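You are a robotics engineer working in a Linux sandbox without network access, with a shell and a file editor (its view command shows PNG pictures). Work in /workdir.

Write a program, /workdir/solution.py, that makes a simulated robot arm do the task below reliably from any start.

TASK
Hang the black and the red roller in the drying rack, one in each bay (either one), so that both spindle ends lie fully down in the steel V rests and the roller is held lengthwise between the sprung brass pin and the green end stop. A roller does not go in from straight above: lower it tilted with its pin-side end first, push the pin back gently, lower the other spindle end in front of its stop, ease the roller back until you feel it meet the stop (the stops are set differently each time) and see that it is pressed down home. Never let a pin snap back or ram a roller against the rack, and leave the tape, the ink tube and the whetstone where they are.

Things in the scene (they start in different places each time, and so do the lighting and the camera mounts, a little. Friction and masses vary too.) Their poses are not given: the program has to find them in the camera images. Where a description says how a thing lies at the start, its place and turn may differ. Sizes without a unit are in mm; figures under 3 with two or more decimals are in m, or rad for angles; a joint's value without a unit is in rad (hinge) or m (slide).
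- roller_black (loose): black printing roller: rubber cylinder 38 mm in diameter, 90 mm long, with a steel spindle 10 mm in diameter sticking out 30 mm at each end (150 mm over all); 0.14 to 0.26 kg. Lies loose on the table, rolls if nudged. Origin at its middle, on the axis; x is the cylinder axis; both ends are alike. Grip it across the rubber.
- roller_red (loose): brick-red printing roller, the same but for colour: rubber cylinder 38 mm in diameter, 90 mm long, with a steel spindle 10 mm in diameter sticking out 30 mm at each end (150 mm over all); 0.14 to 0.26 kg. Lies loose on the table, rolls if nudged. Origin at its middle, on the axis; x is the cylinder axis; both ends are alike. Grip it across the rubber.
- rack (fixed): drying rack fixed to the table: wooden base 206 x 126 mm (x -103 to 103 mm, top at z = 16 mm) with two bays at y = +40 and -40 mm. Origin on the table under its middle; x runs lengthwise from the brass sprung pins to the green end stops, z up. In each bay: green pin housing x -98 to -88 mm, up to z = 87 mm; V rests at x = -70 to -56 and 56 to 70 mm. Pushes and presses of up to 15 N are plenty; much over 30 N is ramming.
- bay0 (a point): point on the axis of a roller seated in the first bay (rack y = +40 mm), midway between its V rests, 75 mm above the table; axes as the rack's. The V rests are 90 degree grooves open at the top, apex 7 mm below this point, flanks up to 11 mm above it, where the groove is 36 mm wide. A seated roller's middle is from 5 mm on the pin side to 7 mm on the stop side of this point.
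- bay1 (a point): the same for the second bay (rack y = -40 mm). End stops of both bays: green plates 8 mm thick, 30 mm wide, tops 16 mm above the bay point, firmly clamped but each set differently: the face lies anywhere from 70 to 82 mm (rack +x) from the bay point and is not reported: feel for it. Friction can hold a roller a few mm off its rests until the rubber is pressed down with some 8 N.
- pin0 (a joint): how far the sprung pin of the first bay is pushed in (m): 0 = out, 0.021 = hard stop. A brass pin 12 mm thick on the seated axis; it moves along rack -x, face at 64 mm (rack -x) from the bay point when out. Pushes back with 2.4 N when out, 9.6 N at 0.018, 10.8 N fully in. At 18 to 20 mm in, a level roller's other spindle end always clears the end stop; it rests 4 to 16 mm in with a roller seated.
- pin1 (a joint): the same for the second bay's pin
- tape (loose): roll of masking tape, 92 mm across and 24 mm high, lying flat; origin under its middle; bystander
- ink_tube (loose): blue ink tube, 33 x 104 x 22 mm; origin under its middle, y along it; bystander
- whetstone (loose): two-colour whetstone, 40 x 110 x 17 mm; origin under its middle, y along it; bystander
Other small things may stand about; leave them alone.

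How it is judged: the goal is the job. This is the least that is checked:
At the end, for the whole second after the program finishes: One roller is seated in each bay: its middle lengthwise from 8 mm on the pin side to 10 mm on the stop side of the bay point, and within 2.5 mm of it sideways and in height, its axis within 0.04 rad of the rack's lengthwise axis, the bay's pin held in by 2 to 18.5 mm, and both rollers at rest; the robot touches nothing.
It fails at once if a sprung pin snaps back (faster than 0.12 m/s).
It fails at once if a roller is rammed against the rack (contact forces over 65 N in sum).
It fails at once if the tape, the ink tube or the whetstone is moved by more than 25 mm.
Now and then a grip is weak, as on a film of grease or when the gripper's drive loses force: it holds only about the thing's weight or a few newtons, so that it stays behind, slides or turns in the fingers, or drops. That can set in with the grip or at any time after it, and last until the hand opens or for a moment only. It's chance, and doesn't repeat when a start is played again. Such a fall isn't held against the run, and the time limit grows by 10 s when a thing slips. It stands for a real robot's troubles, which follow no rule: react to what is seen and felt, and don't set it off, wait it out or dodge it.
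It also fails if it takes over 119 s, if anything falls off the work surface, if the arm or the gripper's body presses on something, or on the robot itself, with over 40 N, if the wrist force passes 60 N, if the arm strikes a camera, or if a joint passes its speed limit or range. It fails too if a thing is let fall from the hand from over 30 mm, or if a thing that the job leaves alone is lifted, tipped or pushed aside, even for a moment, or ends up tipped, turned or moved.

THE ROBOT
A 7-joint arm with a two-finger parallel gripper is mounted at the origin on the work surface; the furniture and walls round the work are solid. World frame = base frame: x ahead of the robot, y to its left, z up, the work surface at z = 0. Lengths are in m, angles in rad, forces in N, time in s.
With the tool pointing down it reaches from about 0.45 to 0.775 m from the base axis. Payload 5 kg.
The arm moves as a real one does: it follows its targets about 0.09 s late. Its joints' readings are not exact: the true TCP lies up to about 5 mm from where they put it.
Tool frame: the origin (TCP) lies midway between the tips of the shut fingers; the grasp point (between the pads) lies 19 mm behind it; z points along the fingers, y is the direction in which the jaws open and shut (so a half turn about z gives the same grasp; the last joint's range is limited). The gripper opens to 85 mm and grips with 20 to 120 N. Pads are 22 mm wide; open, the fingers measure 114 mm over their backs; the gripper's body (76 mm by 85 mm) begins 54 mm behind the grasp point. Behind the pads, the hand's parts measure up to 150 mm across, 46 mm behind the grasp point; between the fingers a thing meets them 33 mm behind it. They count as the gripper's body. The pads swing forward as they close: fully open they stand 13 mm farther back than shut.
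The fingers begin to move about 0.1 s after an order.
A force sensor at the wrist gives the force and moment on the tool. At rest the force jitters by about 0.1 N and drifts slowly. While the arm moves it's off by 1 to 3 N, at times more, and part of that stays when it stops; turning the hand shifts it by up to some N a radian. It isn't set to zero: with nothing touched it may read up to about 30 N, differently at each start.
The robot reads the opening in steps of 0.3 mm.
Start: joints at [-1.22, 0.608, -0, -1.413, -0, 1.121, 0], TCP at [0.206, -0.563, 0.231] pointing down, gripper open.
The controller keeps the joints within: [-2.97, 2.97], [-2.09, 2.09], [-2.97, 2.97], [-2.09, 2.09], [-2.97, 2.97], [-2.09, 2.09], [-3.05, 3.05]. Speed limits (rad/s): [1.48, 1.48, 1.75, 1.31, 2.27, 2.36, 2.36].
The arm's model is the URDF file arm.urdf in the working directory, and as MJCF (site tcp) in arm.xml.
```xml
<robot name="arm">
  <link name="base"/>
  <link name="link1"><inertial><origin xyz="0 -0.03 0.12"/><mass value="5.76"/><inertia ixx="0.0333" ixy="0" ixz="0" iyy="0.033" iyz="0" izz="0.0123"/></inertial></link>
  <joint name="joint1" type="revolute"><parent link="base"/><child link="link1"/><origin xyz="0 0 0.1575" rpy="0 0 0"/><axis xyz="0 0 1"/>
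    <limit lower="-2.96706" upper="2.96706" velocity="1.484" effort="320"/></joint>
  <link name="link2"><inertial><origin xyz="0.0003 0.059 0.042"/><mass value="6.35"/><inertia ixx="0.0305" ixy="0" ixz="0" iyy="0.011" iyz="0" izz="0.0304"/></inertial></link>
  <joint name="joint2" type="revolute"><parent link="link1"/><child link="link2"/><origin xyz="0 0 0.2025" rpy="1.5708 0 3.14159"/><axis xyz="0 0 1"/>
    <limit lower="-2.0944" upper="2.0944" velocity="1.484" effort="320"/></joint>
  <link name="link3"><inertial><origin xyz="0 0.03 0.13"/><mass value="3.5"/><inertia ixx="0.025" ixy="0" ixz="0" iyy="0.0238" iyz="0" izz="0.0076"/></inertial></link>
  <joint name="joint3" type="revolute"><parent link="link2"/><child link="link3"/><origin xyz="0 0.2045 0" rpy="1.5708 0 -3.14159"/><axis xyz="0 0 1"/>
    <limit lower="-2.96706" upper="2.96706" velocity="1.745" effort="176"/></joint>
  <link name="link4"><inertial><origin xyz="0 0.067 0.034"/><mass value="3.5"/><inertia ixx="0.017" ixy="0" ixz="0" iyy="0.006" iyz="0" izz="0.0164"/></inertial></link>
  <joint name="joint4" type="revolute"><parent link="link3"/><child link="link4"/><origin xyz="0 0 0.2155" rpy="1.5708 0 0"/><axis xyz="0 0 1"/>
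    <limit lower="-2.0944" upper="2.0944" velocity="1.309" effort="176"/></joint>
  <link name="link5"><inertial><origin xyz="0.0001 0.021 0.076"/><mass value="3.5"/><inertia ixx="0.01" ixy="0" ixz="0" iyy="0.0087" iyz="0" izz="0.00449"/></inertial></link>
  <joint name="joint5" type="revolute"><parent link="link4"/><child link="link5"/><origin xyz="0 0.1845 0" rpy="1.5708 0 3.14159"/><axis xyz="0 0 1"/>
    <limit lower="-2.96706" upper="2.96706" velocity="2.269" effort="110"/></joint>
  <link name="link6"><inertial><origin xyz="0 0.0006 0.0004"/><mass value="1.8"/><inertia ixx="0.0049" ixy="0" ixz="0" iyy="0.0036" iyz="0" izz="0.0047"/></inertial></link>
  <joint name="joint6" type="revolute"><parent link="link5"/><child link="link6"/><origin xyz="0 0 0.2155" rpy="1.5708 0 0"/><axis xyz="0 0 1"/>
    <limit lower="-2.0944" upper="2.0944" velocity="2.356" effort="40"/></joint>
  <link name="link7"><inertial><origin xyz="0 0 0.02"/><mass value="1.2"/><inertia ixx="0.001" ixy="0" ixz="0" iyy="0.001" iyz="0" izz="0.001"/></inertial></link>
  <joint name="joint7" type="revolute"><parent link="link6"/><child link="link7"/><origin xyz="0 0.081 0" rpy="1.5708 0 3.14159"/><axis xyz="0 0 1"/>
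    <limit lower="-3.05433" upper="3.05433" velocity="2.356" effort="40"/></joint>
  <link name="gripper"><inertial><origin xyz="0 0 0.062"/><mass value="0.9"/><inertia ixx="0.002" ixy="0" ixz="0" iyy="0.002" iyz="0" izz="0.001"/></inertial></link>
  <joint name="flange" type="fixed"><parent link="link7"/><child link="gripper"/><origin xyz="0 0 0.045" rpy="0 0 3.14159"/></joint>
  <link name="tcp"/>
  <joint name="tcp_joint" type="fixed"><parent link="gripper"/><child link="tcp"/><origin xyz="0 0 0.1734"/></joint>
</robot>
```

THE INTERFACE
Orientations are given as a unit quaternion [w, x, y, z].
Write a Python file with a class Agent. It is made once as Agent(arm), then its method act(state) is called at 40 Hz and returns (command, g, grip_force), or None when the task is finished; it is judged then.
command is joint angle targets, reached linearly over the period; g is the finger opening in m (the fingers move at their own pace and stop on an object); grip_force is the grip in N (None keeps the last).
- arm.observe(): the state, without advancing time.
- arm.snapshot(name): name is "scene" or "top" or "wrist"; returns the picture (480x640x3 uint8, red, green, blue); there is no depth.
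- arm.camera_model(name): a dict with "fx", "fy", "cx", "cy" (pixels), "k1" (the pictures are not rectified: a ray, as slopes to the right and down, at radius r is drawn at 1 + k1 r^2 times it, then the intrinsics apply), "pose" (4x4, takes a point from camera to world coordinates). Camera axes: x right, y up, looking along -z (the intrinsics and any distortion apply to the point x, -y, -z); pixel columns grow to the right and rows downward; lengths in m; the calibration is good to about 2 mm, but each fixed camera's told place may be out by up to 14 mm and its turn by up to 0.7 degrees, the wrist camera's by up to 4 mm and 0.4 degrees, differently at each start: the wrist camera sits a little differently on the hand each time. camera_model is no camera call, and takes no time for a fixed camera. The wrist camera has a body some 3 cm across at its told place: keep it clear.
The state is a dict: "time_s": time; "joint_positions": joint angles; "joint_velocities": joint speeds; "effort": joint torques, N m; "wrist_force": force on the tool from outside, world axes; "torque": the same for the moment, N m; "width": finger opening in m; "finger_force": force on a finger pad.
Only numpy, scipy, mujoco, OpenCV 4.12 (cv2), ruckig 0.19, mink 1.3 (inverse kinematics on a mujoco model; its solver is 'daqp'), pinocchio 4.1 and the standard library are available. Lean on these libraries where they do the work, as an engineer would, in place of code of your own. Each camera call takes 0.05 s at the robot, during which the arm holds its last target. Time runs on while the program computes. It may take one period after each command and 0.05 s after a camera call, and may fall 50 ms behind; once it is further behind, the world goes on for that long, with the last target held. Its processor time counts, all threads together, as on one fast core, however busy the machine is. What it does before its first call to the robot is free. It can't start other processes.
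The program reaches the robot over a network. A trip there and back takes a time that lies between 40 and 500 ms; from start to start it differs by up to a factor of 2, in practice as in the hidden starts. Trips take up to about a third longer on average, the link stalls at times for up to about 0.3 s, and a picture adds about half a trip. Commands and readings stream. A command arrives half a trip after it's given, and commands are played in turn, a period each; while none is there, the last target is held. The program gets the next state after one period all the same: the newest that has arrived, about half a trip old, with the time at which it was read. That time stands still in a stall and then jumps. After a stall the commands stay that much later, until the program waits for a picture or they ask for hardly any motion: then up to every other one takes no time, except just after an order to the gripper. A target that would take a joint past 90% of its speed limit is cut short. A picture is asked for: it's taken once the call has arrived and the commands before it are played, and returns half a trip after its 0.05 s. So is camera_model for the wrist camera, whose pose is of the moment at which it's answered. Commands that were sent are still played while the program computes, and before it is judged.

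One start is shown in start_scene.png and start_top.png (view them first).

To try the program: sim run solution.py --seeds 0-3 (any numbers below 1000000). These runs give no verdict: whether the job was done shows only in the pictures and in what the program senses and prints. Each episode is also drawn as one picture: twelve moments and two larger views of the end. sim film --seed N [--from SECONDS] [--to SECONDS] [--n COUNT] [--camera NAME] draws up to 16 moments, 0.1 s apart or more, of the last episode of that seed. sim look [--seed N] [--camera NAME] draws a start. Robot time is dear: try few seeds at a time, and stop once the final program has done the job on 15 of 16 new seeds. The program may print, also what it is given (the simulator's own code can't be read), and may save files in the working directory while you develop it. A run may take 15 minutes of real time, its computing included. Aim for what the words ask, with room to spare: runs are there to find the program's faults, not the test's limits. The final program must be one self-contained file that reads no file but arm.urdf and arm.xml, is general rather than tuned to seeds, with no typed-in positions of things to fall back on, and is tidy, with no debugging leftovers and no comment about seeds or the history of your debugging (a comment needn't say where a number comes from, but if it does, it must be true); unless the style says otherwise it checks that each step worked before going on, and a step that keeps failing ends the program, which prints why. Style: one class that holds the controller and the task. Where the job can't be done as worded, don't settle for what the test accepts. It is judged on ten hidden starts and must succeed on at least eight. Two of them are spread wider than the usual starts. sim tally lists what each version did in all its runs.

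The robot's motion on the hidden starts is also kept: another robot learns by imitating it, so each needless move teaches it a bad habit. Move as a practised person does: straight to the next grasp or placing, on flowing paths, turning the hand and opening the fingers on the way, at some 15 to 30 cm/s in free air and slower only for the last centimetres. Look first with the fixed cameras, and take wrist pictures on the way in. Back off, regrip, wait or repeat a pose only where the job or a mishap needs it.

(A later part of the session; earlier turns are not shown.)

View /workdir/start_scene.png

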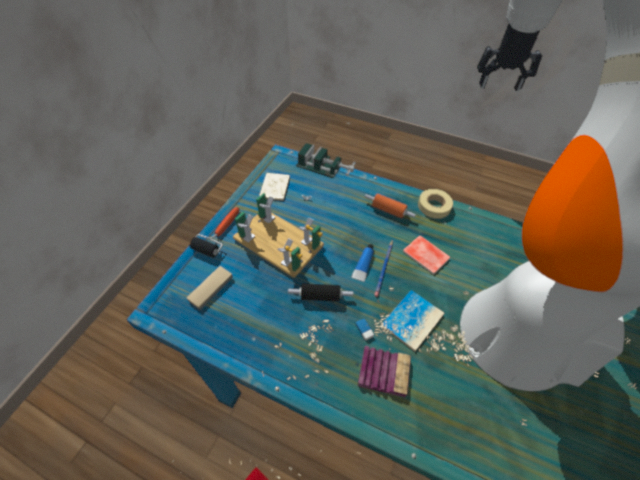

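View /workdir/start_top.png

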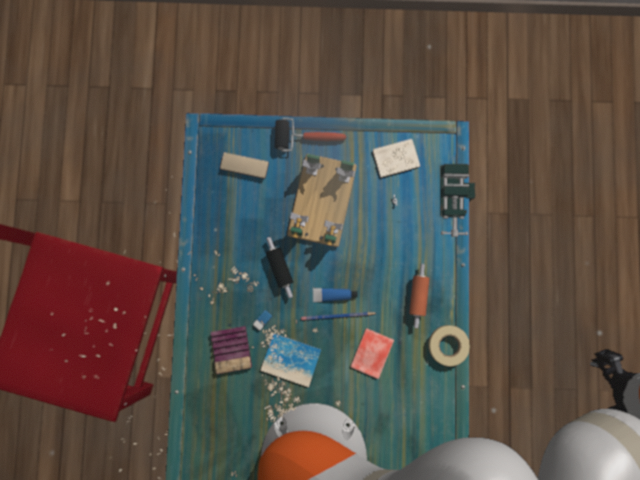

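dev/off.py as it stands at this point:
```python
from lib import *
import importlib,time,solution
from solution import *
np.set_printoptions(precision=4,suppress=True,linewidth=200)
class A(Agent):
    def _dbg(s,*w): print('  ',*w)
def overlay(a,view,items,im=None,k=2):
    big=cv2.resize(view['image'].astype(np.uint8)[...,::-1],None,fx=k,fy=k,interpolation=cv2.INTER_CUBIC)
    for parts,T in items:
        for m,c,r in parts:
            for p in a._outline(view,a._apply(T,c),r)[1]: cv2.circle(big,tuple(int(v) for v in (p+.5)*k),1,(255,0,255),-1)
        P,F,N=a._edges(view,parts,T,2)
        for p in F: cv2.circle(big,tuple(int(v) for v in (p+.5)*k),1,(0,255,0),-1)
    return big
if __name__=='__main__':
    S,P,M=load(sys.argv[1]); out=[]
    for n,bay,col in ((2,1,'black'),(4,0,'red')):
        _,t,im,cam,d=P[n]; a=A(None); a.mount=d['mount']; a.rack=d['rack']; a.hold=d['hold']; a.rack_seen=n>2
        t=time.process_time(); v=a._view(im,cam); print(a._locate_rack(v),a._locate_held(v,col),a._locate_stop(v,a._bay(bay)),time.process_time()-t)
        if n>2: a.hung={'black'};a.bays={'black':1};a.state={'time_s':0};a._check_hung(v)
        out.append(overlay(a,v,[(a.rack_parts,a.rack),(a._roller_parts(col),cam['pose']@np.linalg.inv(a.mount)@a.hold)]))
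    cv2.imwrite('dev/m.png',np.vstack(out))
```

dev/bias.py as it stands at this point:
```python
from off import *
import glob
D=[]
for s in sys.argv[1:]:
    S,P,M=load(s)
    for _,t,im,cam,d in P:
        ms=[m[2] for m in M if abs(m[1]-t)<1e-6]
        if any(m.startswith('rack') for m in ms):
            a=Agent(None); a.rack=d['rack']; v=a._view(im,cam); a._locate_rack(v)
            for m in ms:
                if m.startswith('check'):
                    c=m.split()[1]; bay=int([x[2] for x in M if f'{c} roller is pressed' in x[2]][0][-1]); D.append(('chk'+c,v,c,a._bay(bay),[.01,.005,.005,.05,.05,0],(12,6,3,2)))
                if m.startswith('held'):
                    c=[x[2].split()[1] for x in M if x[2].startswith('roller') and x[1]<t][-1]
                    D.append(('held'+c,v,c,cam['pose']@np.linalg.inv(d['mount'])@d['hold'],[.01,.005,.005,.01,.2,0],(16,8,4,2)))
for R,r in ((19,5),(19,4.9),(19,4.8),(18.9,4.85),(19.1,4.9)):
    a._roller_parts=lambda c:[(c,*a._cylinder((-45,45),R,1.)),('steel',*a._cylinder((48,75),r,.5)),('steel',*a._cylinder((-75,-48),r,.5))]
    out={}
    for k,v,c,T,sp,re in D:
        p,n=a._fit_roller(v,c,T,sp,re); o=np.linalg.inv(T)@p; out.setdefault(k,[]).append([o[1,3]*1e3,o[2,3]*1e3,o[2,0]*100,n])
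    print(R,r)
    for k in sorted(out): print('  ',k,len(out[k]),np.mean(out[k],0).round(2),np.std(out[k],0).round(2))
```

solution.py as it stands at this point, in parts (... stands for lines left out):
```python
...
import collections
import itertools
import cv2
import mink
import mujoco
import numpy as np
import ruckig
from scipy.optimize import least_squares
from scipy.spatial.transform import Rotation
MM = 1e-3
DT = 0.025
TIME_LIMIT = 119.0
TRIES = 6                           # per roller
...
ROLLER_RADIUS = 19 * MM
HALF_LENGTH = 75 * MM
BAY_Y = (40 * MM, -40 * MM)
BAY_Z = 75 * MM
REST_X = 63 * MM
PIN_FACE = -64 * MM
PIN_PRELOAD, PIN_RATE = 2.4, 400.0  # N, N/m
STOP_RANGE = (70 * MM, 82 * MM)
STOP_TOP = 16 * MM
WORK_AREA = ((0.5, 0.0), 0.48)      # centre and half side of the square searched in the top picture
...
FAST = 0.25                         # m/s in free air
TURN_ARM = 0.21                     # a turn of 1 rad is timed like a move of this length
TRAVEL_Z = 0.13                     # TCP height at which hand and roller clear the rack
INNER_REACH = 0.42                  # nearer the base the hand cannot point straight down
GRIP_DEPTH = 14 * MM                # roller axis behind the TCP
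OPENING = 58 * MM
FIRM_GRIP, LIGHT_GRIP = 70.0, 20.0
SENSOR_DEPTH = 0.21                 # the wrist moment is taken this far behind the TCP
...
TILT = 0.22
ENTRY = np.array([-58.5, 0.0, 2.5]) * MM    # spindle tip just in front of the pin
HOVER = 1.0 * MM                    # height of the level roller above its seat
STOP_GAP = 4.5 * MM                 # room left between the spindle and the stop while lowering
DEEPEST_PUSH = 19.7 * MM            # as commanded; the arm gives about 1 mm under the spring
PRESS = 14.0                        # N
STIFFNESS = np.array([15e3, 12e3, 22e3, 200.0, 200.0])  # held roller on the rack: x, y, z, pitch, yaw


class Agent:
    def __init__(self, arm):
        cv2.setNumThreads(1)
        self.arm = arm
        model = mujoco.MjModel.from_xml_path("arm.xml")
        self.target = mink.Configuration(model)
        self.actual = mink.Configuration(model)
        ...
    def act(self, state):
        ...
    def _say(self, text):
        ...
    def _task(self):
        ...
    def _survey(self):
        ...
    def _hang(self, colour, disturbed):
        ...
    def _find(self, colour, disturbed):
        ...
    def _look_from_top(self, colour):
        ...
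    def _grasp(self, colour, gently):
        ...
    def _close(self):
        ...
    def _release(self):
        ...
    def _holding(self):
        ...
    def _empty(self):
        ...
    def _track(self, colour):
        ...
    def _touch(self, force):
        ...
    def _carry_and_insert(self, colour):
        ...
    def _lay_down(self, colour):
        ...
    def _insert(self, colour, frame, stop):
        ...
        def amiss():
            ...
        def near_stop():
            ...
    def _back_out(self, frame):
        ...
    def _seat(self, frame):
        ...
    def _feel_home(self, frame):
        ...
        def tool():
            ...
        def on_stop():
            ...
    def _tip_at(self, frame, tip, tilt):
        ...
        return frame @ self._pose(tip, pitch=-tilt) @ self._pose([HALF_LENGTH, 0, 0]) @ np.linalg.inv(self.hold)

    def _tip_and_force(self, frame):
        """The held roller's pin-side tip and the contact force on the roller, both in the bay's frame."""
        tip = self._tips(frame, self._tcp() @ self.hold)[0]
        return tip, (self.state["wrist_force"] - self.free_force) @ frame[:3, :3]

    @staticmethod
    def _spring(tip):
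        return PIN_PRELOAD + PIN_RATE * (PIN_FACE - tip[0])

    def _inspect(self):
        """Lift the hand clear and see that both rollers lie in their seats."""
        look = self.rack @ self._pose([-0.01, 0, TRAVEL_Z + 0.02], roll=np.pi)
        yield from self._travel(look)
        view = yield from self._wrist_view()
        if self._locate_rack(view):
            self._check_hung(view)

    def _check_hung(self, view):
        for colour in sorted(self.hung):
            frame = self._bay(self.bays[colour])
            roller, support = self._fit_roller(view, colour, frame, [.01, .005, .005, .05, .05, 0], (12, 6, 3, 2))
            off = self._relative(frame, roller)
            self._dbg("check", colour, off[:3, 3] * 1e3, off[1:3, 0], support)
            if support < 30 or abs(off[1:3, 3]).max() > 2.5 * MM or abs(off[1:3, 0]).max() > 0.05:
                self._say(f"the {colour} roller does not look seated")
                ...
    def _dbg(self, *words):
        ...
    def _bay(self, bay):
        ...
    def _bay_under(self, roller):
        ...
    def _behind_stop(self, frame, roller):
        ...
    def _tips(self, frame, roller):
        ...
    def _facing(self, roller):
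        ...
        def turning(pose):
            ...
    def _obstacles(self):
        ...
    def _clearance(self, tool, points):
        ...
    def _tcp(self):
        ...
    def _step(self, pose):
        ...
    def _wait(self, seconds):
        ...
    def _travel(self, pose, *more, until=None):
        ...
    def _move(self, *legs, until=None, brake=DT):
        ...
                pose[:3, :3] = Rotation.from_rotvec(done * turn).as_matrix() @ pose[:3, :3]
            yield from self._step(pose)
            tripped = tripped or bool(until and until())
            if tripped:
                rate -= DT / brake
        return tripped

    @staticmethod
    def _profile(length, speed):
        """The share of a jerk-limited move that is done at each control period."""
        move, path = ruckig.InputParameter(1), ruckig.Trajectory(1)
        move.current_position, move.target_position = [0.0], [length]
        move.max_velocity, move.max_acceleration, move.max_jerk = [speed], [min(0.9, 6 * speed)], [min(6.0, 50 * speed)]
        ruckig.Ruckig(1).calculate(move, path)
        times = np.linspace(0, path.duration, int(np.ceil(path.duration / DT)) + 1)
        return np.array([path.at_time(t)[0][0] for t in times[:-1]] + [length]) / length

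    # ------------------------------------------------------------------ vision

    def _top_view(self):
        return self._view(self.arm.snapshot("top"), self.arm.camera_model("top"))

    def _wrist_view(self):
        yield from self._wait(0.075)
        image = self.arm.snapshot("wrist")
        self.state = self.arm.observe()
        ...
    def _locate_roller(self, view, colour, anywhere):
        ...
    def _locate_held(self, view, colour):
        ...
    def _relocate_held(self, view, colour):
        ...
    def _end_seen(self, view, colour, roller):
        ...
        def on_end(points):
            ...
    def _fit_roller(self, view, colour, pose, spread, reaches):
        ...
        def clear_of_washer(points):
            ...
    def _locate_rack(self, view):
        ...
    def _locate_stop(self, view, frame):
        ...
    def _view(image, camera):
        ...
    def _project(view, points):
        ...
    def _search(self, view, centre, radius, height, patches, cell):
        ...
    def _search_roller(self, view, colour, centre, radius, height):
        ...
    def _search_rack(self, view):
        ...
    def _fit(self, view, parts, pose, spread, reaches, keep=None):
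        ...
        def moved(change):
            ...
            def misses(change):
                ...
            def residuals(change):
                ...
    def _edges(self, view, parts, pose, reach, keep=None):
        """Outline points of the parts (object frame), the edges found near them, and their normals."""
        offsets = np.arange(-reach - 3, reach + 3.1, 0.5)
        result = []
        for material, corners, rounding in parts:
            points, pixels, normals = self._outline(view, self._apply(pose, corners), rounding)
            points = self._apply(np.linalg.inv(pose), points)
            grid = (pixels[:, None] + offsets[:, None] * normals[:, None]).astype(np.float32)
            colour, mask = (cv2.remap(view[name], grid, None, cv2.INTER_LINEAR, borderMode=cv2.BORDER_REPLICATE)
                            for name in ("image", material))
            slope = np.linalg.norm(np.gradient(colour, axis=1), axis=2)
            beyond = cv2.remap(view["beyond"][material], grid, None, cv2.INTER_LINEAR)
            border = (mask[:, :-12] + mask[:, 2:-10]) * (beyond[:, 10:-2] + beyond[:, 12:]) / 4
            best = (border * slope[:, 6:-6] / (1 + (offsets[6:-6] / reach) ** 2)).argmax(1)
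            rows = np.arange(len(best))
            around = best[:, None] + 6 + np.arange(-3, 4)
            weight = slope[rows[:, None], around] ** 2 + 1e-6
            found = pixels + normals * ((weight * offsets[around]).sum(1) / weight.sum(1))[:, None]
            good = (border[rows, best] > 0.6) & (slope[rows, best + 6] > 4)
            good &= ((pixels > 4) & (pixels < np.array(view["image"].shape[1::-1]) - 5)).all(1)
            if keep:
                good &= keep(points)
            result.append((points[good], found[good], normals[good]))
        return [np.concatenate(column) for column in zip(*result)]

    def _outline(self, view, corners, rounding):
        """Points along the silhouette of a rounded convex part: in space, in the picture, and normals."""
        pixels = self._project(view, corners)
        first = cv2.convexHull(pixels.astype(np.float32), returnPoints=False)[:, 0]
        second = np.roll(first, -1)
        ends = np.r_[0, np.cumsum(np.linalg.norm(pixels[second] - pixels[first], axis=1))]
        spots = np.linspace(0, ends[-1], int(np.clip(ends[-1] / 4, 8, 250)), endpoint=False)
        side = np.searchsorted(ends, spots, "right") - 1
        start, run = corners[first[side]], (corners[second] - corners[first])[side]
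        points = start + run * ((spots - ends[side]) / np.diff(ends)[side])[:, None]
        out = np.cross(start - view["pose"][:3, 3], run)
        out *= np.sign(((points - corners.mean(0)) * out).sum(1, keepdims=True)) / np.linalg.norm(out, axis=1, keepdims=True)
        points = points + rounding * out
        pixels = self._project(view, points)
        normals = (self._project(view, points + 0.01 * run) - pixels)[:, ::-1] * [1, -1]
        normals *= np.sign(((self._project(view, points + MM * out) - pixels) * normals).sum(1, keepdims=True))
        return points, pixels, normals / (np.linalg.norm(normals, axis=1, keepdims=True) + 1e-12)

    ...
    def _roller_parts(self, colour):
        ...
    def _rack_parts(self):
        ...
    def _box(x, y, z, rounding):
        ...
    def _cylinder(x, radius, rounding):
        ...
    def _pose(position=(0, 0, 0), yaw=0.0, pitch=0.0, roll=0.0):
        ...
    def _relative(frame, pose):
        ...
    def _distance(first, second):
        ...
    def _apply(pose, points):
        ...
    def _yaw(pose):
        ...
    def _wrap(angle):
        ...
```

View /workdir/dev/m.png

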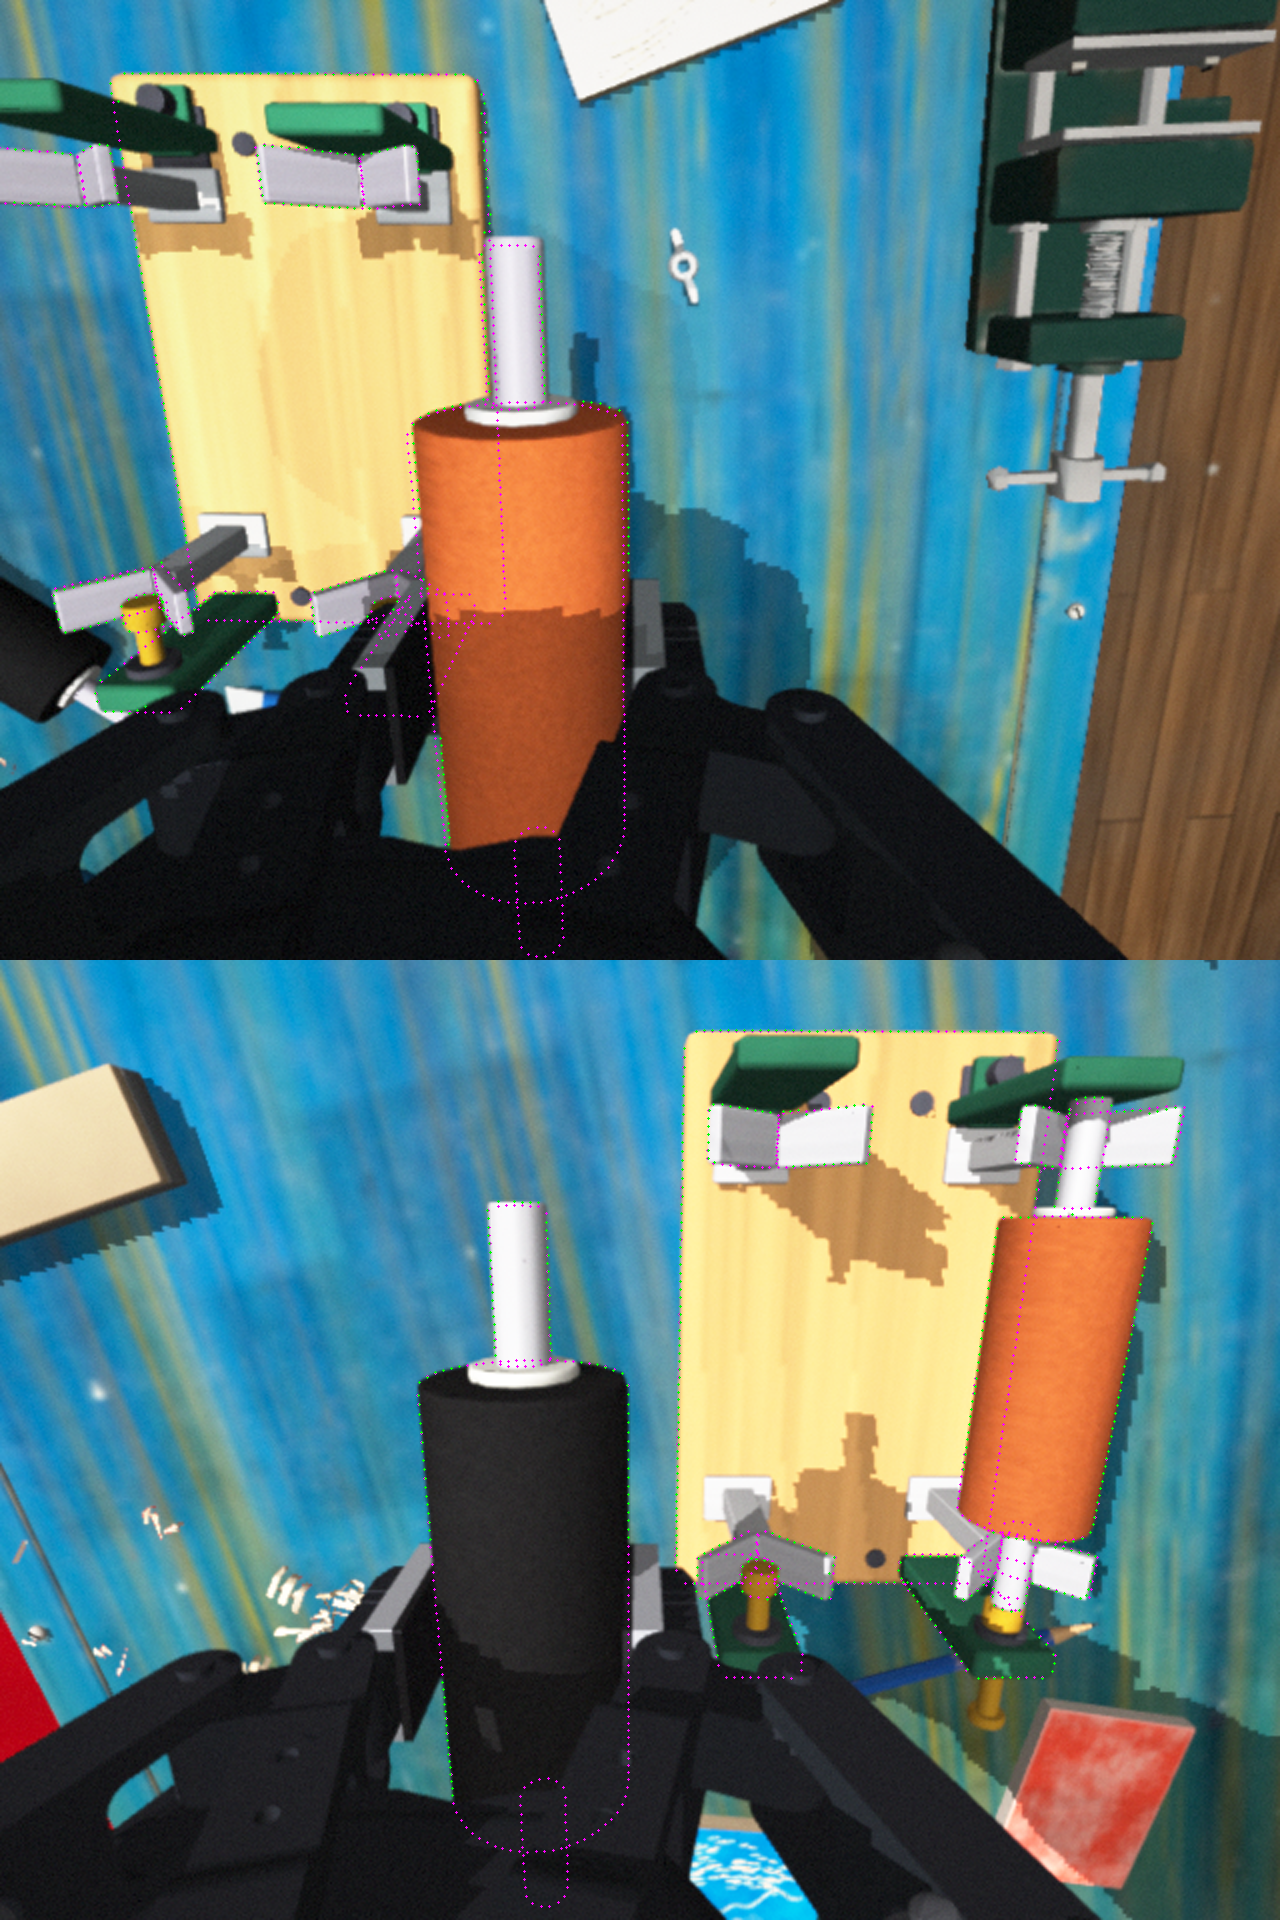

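```bash
cd /workdir; python3 - <<'E'
s=open('solution.py').read()
a=s.index("            around = best[:, None]");b=s.index("            good = (border")
s=s[:a]+'''            found = pixels + normals * (offsets[best + 6] + self._crossing(colour[rows[:, None], best[:, None] + np.arange(13)]))[:, None]
'''+s[b:]
s=s.replace('''    def _outline(''','''    @staticmethod
    def _crossing(colours):
        """Where an edge lies from the middle of each half-pixel colour profile, in pixels outward.

        Each sample is split into the inner and the outer colour. The inner one may vary in
        brightness, so that the shading at the rim of a round part is not taken for its edge.
        """
        inner, outer = colours[:, :2].mean(1, keepdims=True), colours[:, -2:].mean(1, keepdims=True)
        step = outer - inner
        probe = step - inner * (step * inner).sum(2, keepdims=True) / ((inner ** 2).sum(2, keepdims=True) * SH + LAM)
        outside = ((colours[:, 2:-2] - inner) * probe).sum(2) / ((step * probe).sum(2) + 1e-6)
        return 0.5 * (0.5 - np.clip(outside, -0.1, 1.1)).sum(1)

    def _outline(''').replace("class Agent:","SH, LAM = 1.0, 500.0\nclass Agent:")
open('solution.py','w').write(s)
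E
cat > dev/bias.py <<'E'
from off import *
D=[];RK=[]
for s in range(12):
    S,P,M=load(s)
    for _,t,im,cam,d in P:
        ms=[m[2] for m in M if abs(m[1]-t)<1e-6]
        if any(m.startswith('rack') for m in ms) or any(m.startswith('held') for m in ms):
            a=Agent(None); a.rack=d['rack']; v=a._view(im,cam); a._locate_rack(v); e=dict(s=s,v=v,rack=a.rack,chk=[],held=None)
            for m in ms:
                if m.startswith('check'):
                    c=m.split()[1]; e['chk'].append((c,int([x[2] for x in M if f'{c} roller is pressed' in x[2]][0][-1])))
                if m.startswith('held'):
                    c=[x[2].split()[1] for x in M if x[2].startswith('roller') and x[1]<t][-1]
                    e['held']=(c,cam['pose']@np.linalg.inv(d['mount'])@d['hold'])
            y=(np.linalg.inv(a.rack)@cam['pose'])[1,3]; e['side']=0 if y>.03 else (1 if y<-.07 else 2); D.append(e)
def ev(R=19,r=5,racks=True):
    a._roller_parts=lambda c:[(c,*a._cylinder((-45,45),R,1.)),('steel',*a._cylinder((48,75),r,.5)),('steel',*a._cylinder((-75,-48),r,.5))]
    out={};ref={}
    for e in D:
        v=e['v']; a.rack=e['rack']; a.rack_seen=True
        if racks: a._locate_rack(v); e['rack']=a.rack
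        if e['side']==2: ref[e['s']]=a.rack
        for c,b in e['chk']:
            p,n=a._fit_roller(v,c,a._bay(b),[.01,.005,.005,.05,.05,0],(12,6,3,2)); o=np.linalg.inv(a._bay(b))@p
            out.setdefault(f"chk view{e['side']} bay{b}",[]).append([o[1,3]*1e3,o[2,3]*1e3,o[1,0]*100,o[2,0]*100,n])
        if e['held']:
            c,T=e['held']; p,n=a._fit_roller(v,c,T,[.01,.005,.005,.01,.2,0],(16,8,4,2)); o=np.linalg.inv(T)@p
            out.setdefault(f"held {c} view{e['side']}",[]).append([o[1,3]*1e3,o[2,3]*1e3,o[1,0]*100,o[2,0]*100,n])
    for e in D:
        if e['side']<2 and e['s'] in ref and e['s']>5:
            B=a._pose([0,BAY_Y[e['side']],.075]); o=np.linalg.inv(ref[e['s']]@B)@e['rack']@B
            out.setdefault(f"bay{e['side']} vs final (xyz,rotvec)",[]).append([*o[:3,3]*1e3,*Rotation.from_matrix(o[:3,:3]).as_rotvec()*100])
    for k in sorted(out): print('  ',k,len(out[k]),np.mean(out[k],0).round(2),np.std(out[k],0).round(2))
if __name__=='__main__':
  for sh,lam in ((1,1e9),(1,500),(1.02,500),(1.1,2000)):
    solution.SH,solution.LAM=sh,lam; print(sh,lam); ev()
E
python3 dev/bias.py
```

```text
1 1000000000.0
   bay0 vs final (xyz,rotvec) 7 [ 0.8   0.18 -0.   -1.05 -0.01 -0.12] [0.38 0.27 0.48 0.28 0.16 0.21]
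   bay1 vs final (xyz,rotvec) 7 [-0.42  0.69 -0.89 -0.03  0.16 -0.04] [0.3  1.67 0.36 0.16 0.17 0.34]
   chk view0 bay1 13 [-1.2   0.12 -0.48 -0.72 95.77] [ 0.61  0.64  0.59  0.47 12.2 ]
   chk view2 bay0 13 [-0.35 -0.31  0.26 -1.53 82.54] [ 0.35  0.81  0.39  1.45 10.62]
   chk view2 bay1 13 [-0.72 -0.04  0.13  0.33 83.62] [ 0.47  0.59  0.36  1.2  10.81]
   held black view0 6 [-0.35 -1.16  0.78 -3.63 88.33] [ 0.41  0.85  0.46  1.98 13.73]
   held black view1 8 [ 0.37 -1.09  1.02 -3.09 79.25] [ 1.48  0.78  0.23  0.7  12.26]
   held red view0 7 [-0.06 -1.79  0.83 -2.59 95.57] [1.23 1.29 0.37 0.81 5.12]
   held red view1 6 [-0.98 -0.04  1.47 -5.03 82.33] [ 1.07  1.43  1.04  2.07 11.04]
1 500
   bay0 vs final (xyz,rotvec) 7 [ 0.76  0.38  0.33 -0.24  0.03 -0.07] [0.37 0.27 0.29 0.15 0.08 0.22]
   bay1 vs final (xyz,rotvec) 7 [-0.36  0.52 -1.15  0.36  0.25 -0.01] [0.3  1.7  0.23 0.16 0.1  0.32]
   chk view0 bay1 13 [-1.26  0.2  -0.63 -1.02 98.  ] [ 0.45  0.46  0.62  0.42 12.67]
   chk view2 bay0 13 [-0.31 -0.58  0.53 -2.35 80.54] [ 0.45  1.08  0.31  0.95 11.08]
   chk view2 bay1 13 [-0.73 -0.67 -0.01 -0.44 82.15] [0.43 0.79 0.4  1.2  9.38]
   held black view0 6 [-0.41 -0.88  0.68 -2.64 93.  ] [ 0.44  1.06  0.47  1.47 11.97]
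   held black view1 8 [ 0.34 -1.01  0.88 -2.91 79.5 ] [ 1.51  0.98  0.31  1.14 10.72]
   held red view0 7 [-0.02 -1.93  0.56 -1.42 95.43] [1.19 1.48 0.29 0.94 3.77]
   held red view1 6 [-0.96 -0.09  0.58 -2.13 89.  ] [1.12 1.37 0.3  0.8  8.08]
1.02 500
   bay0 vs final (xyz,rotvec) 7 [ 0.76  0.35  0.32 -0.23  0.02 -0.07] [0.38 0.27 0.3  0.14 0.07 0.23]
   bay1 vs final (xyz,rotvec) 7 [-0.38  0.51 -1.13  0.37  0.24 -0.02] [0.29 1.69 0.24 0.14 0.1  0.32]
   chk view0 bay1 13 [-1.27  0.15 -0.6  -0.95 97.69] [ 0.45  0.48  0.48  0.36 12.88]
   chk view2 bay0 13 [-0.3  -0.62  0.49 -2.28 81.23] [ 0.42  1.    0.29  1.07 10.99]
   chk view2 bay1 13 [-0.74 -0.66 -0.01 -0.59 82.69] [0.44 0.71 0.39 0.93 9.99]
   held black view0 6 [-0.41 -0.88  0.71 -2.77 93.  ] [ 0.44  1.02  0.47  1.44 12.06]
   held black view1 8 [ 0.39 -1.18  0.82 -2.7  79.62] [ 1.48  1.03  0.3   1.14 10.49]
   held red view0 7 [-0.02 -1.92  0.57 -1.47 95.43] [1.19 1.47 0.3  0.94 3.77]
   held red view1 6 [-0.98 -0.03  0.68 -2.44 91.67] [1.12 1.29 0.3  0.42 7.72]
1.1 2000
   bay0 vs final (xyz,rotvec) 7 [ 0.78  0.32  0.24 -0.41  0.02 -0.07] [0.38 0.26 0.35 0.12 0.09 0.23]
   bay1 vs final (xyz,rotvec) 7 [-0.37  0.52 -1.05  0.28  0.23 -0.02] [0.29 1.67 0.27 0.15 0.1  0.33]
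   chk view0 bay1 13 [-1.24  0.16 -0.6  -0.92 97.08] [ 0.49  0.48  0.49  0.35 12.56]
   chk view2 bay0 13 [-0.31 -0.57  0.42 -2.1  81.69] [ 0.38  0.88  0.33  1.22 11.72]
   chk view2 bay1 13 [-0.74 -0.51  0.04 -0.35 84.08] [ 0.45  0.63  0.35  0.69 10.72]
   held black view0 6 [-0.41 -0.9   0.75 -3.01 92.17] [ 0.43  1.06  0.52  1.7  11.1 ]
   held black view1 8 [ 0.36 -1.06  0.93 -2.98 79.  ] [ 1.51  0.93  0.34  1.14 10.45]
   held red view0 7 [-0.03 -1.89  0.62 -1.72 95.86] [1.2  1.41 0.31 0.86 3.48]
   held red view1 6 [-1.   -0.    0.95 -3.47 90.17] [1.1  1.35 0.55 1.16 7.86]
```

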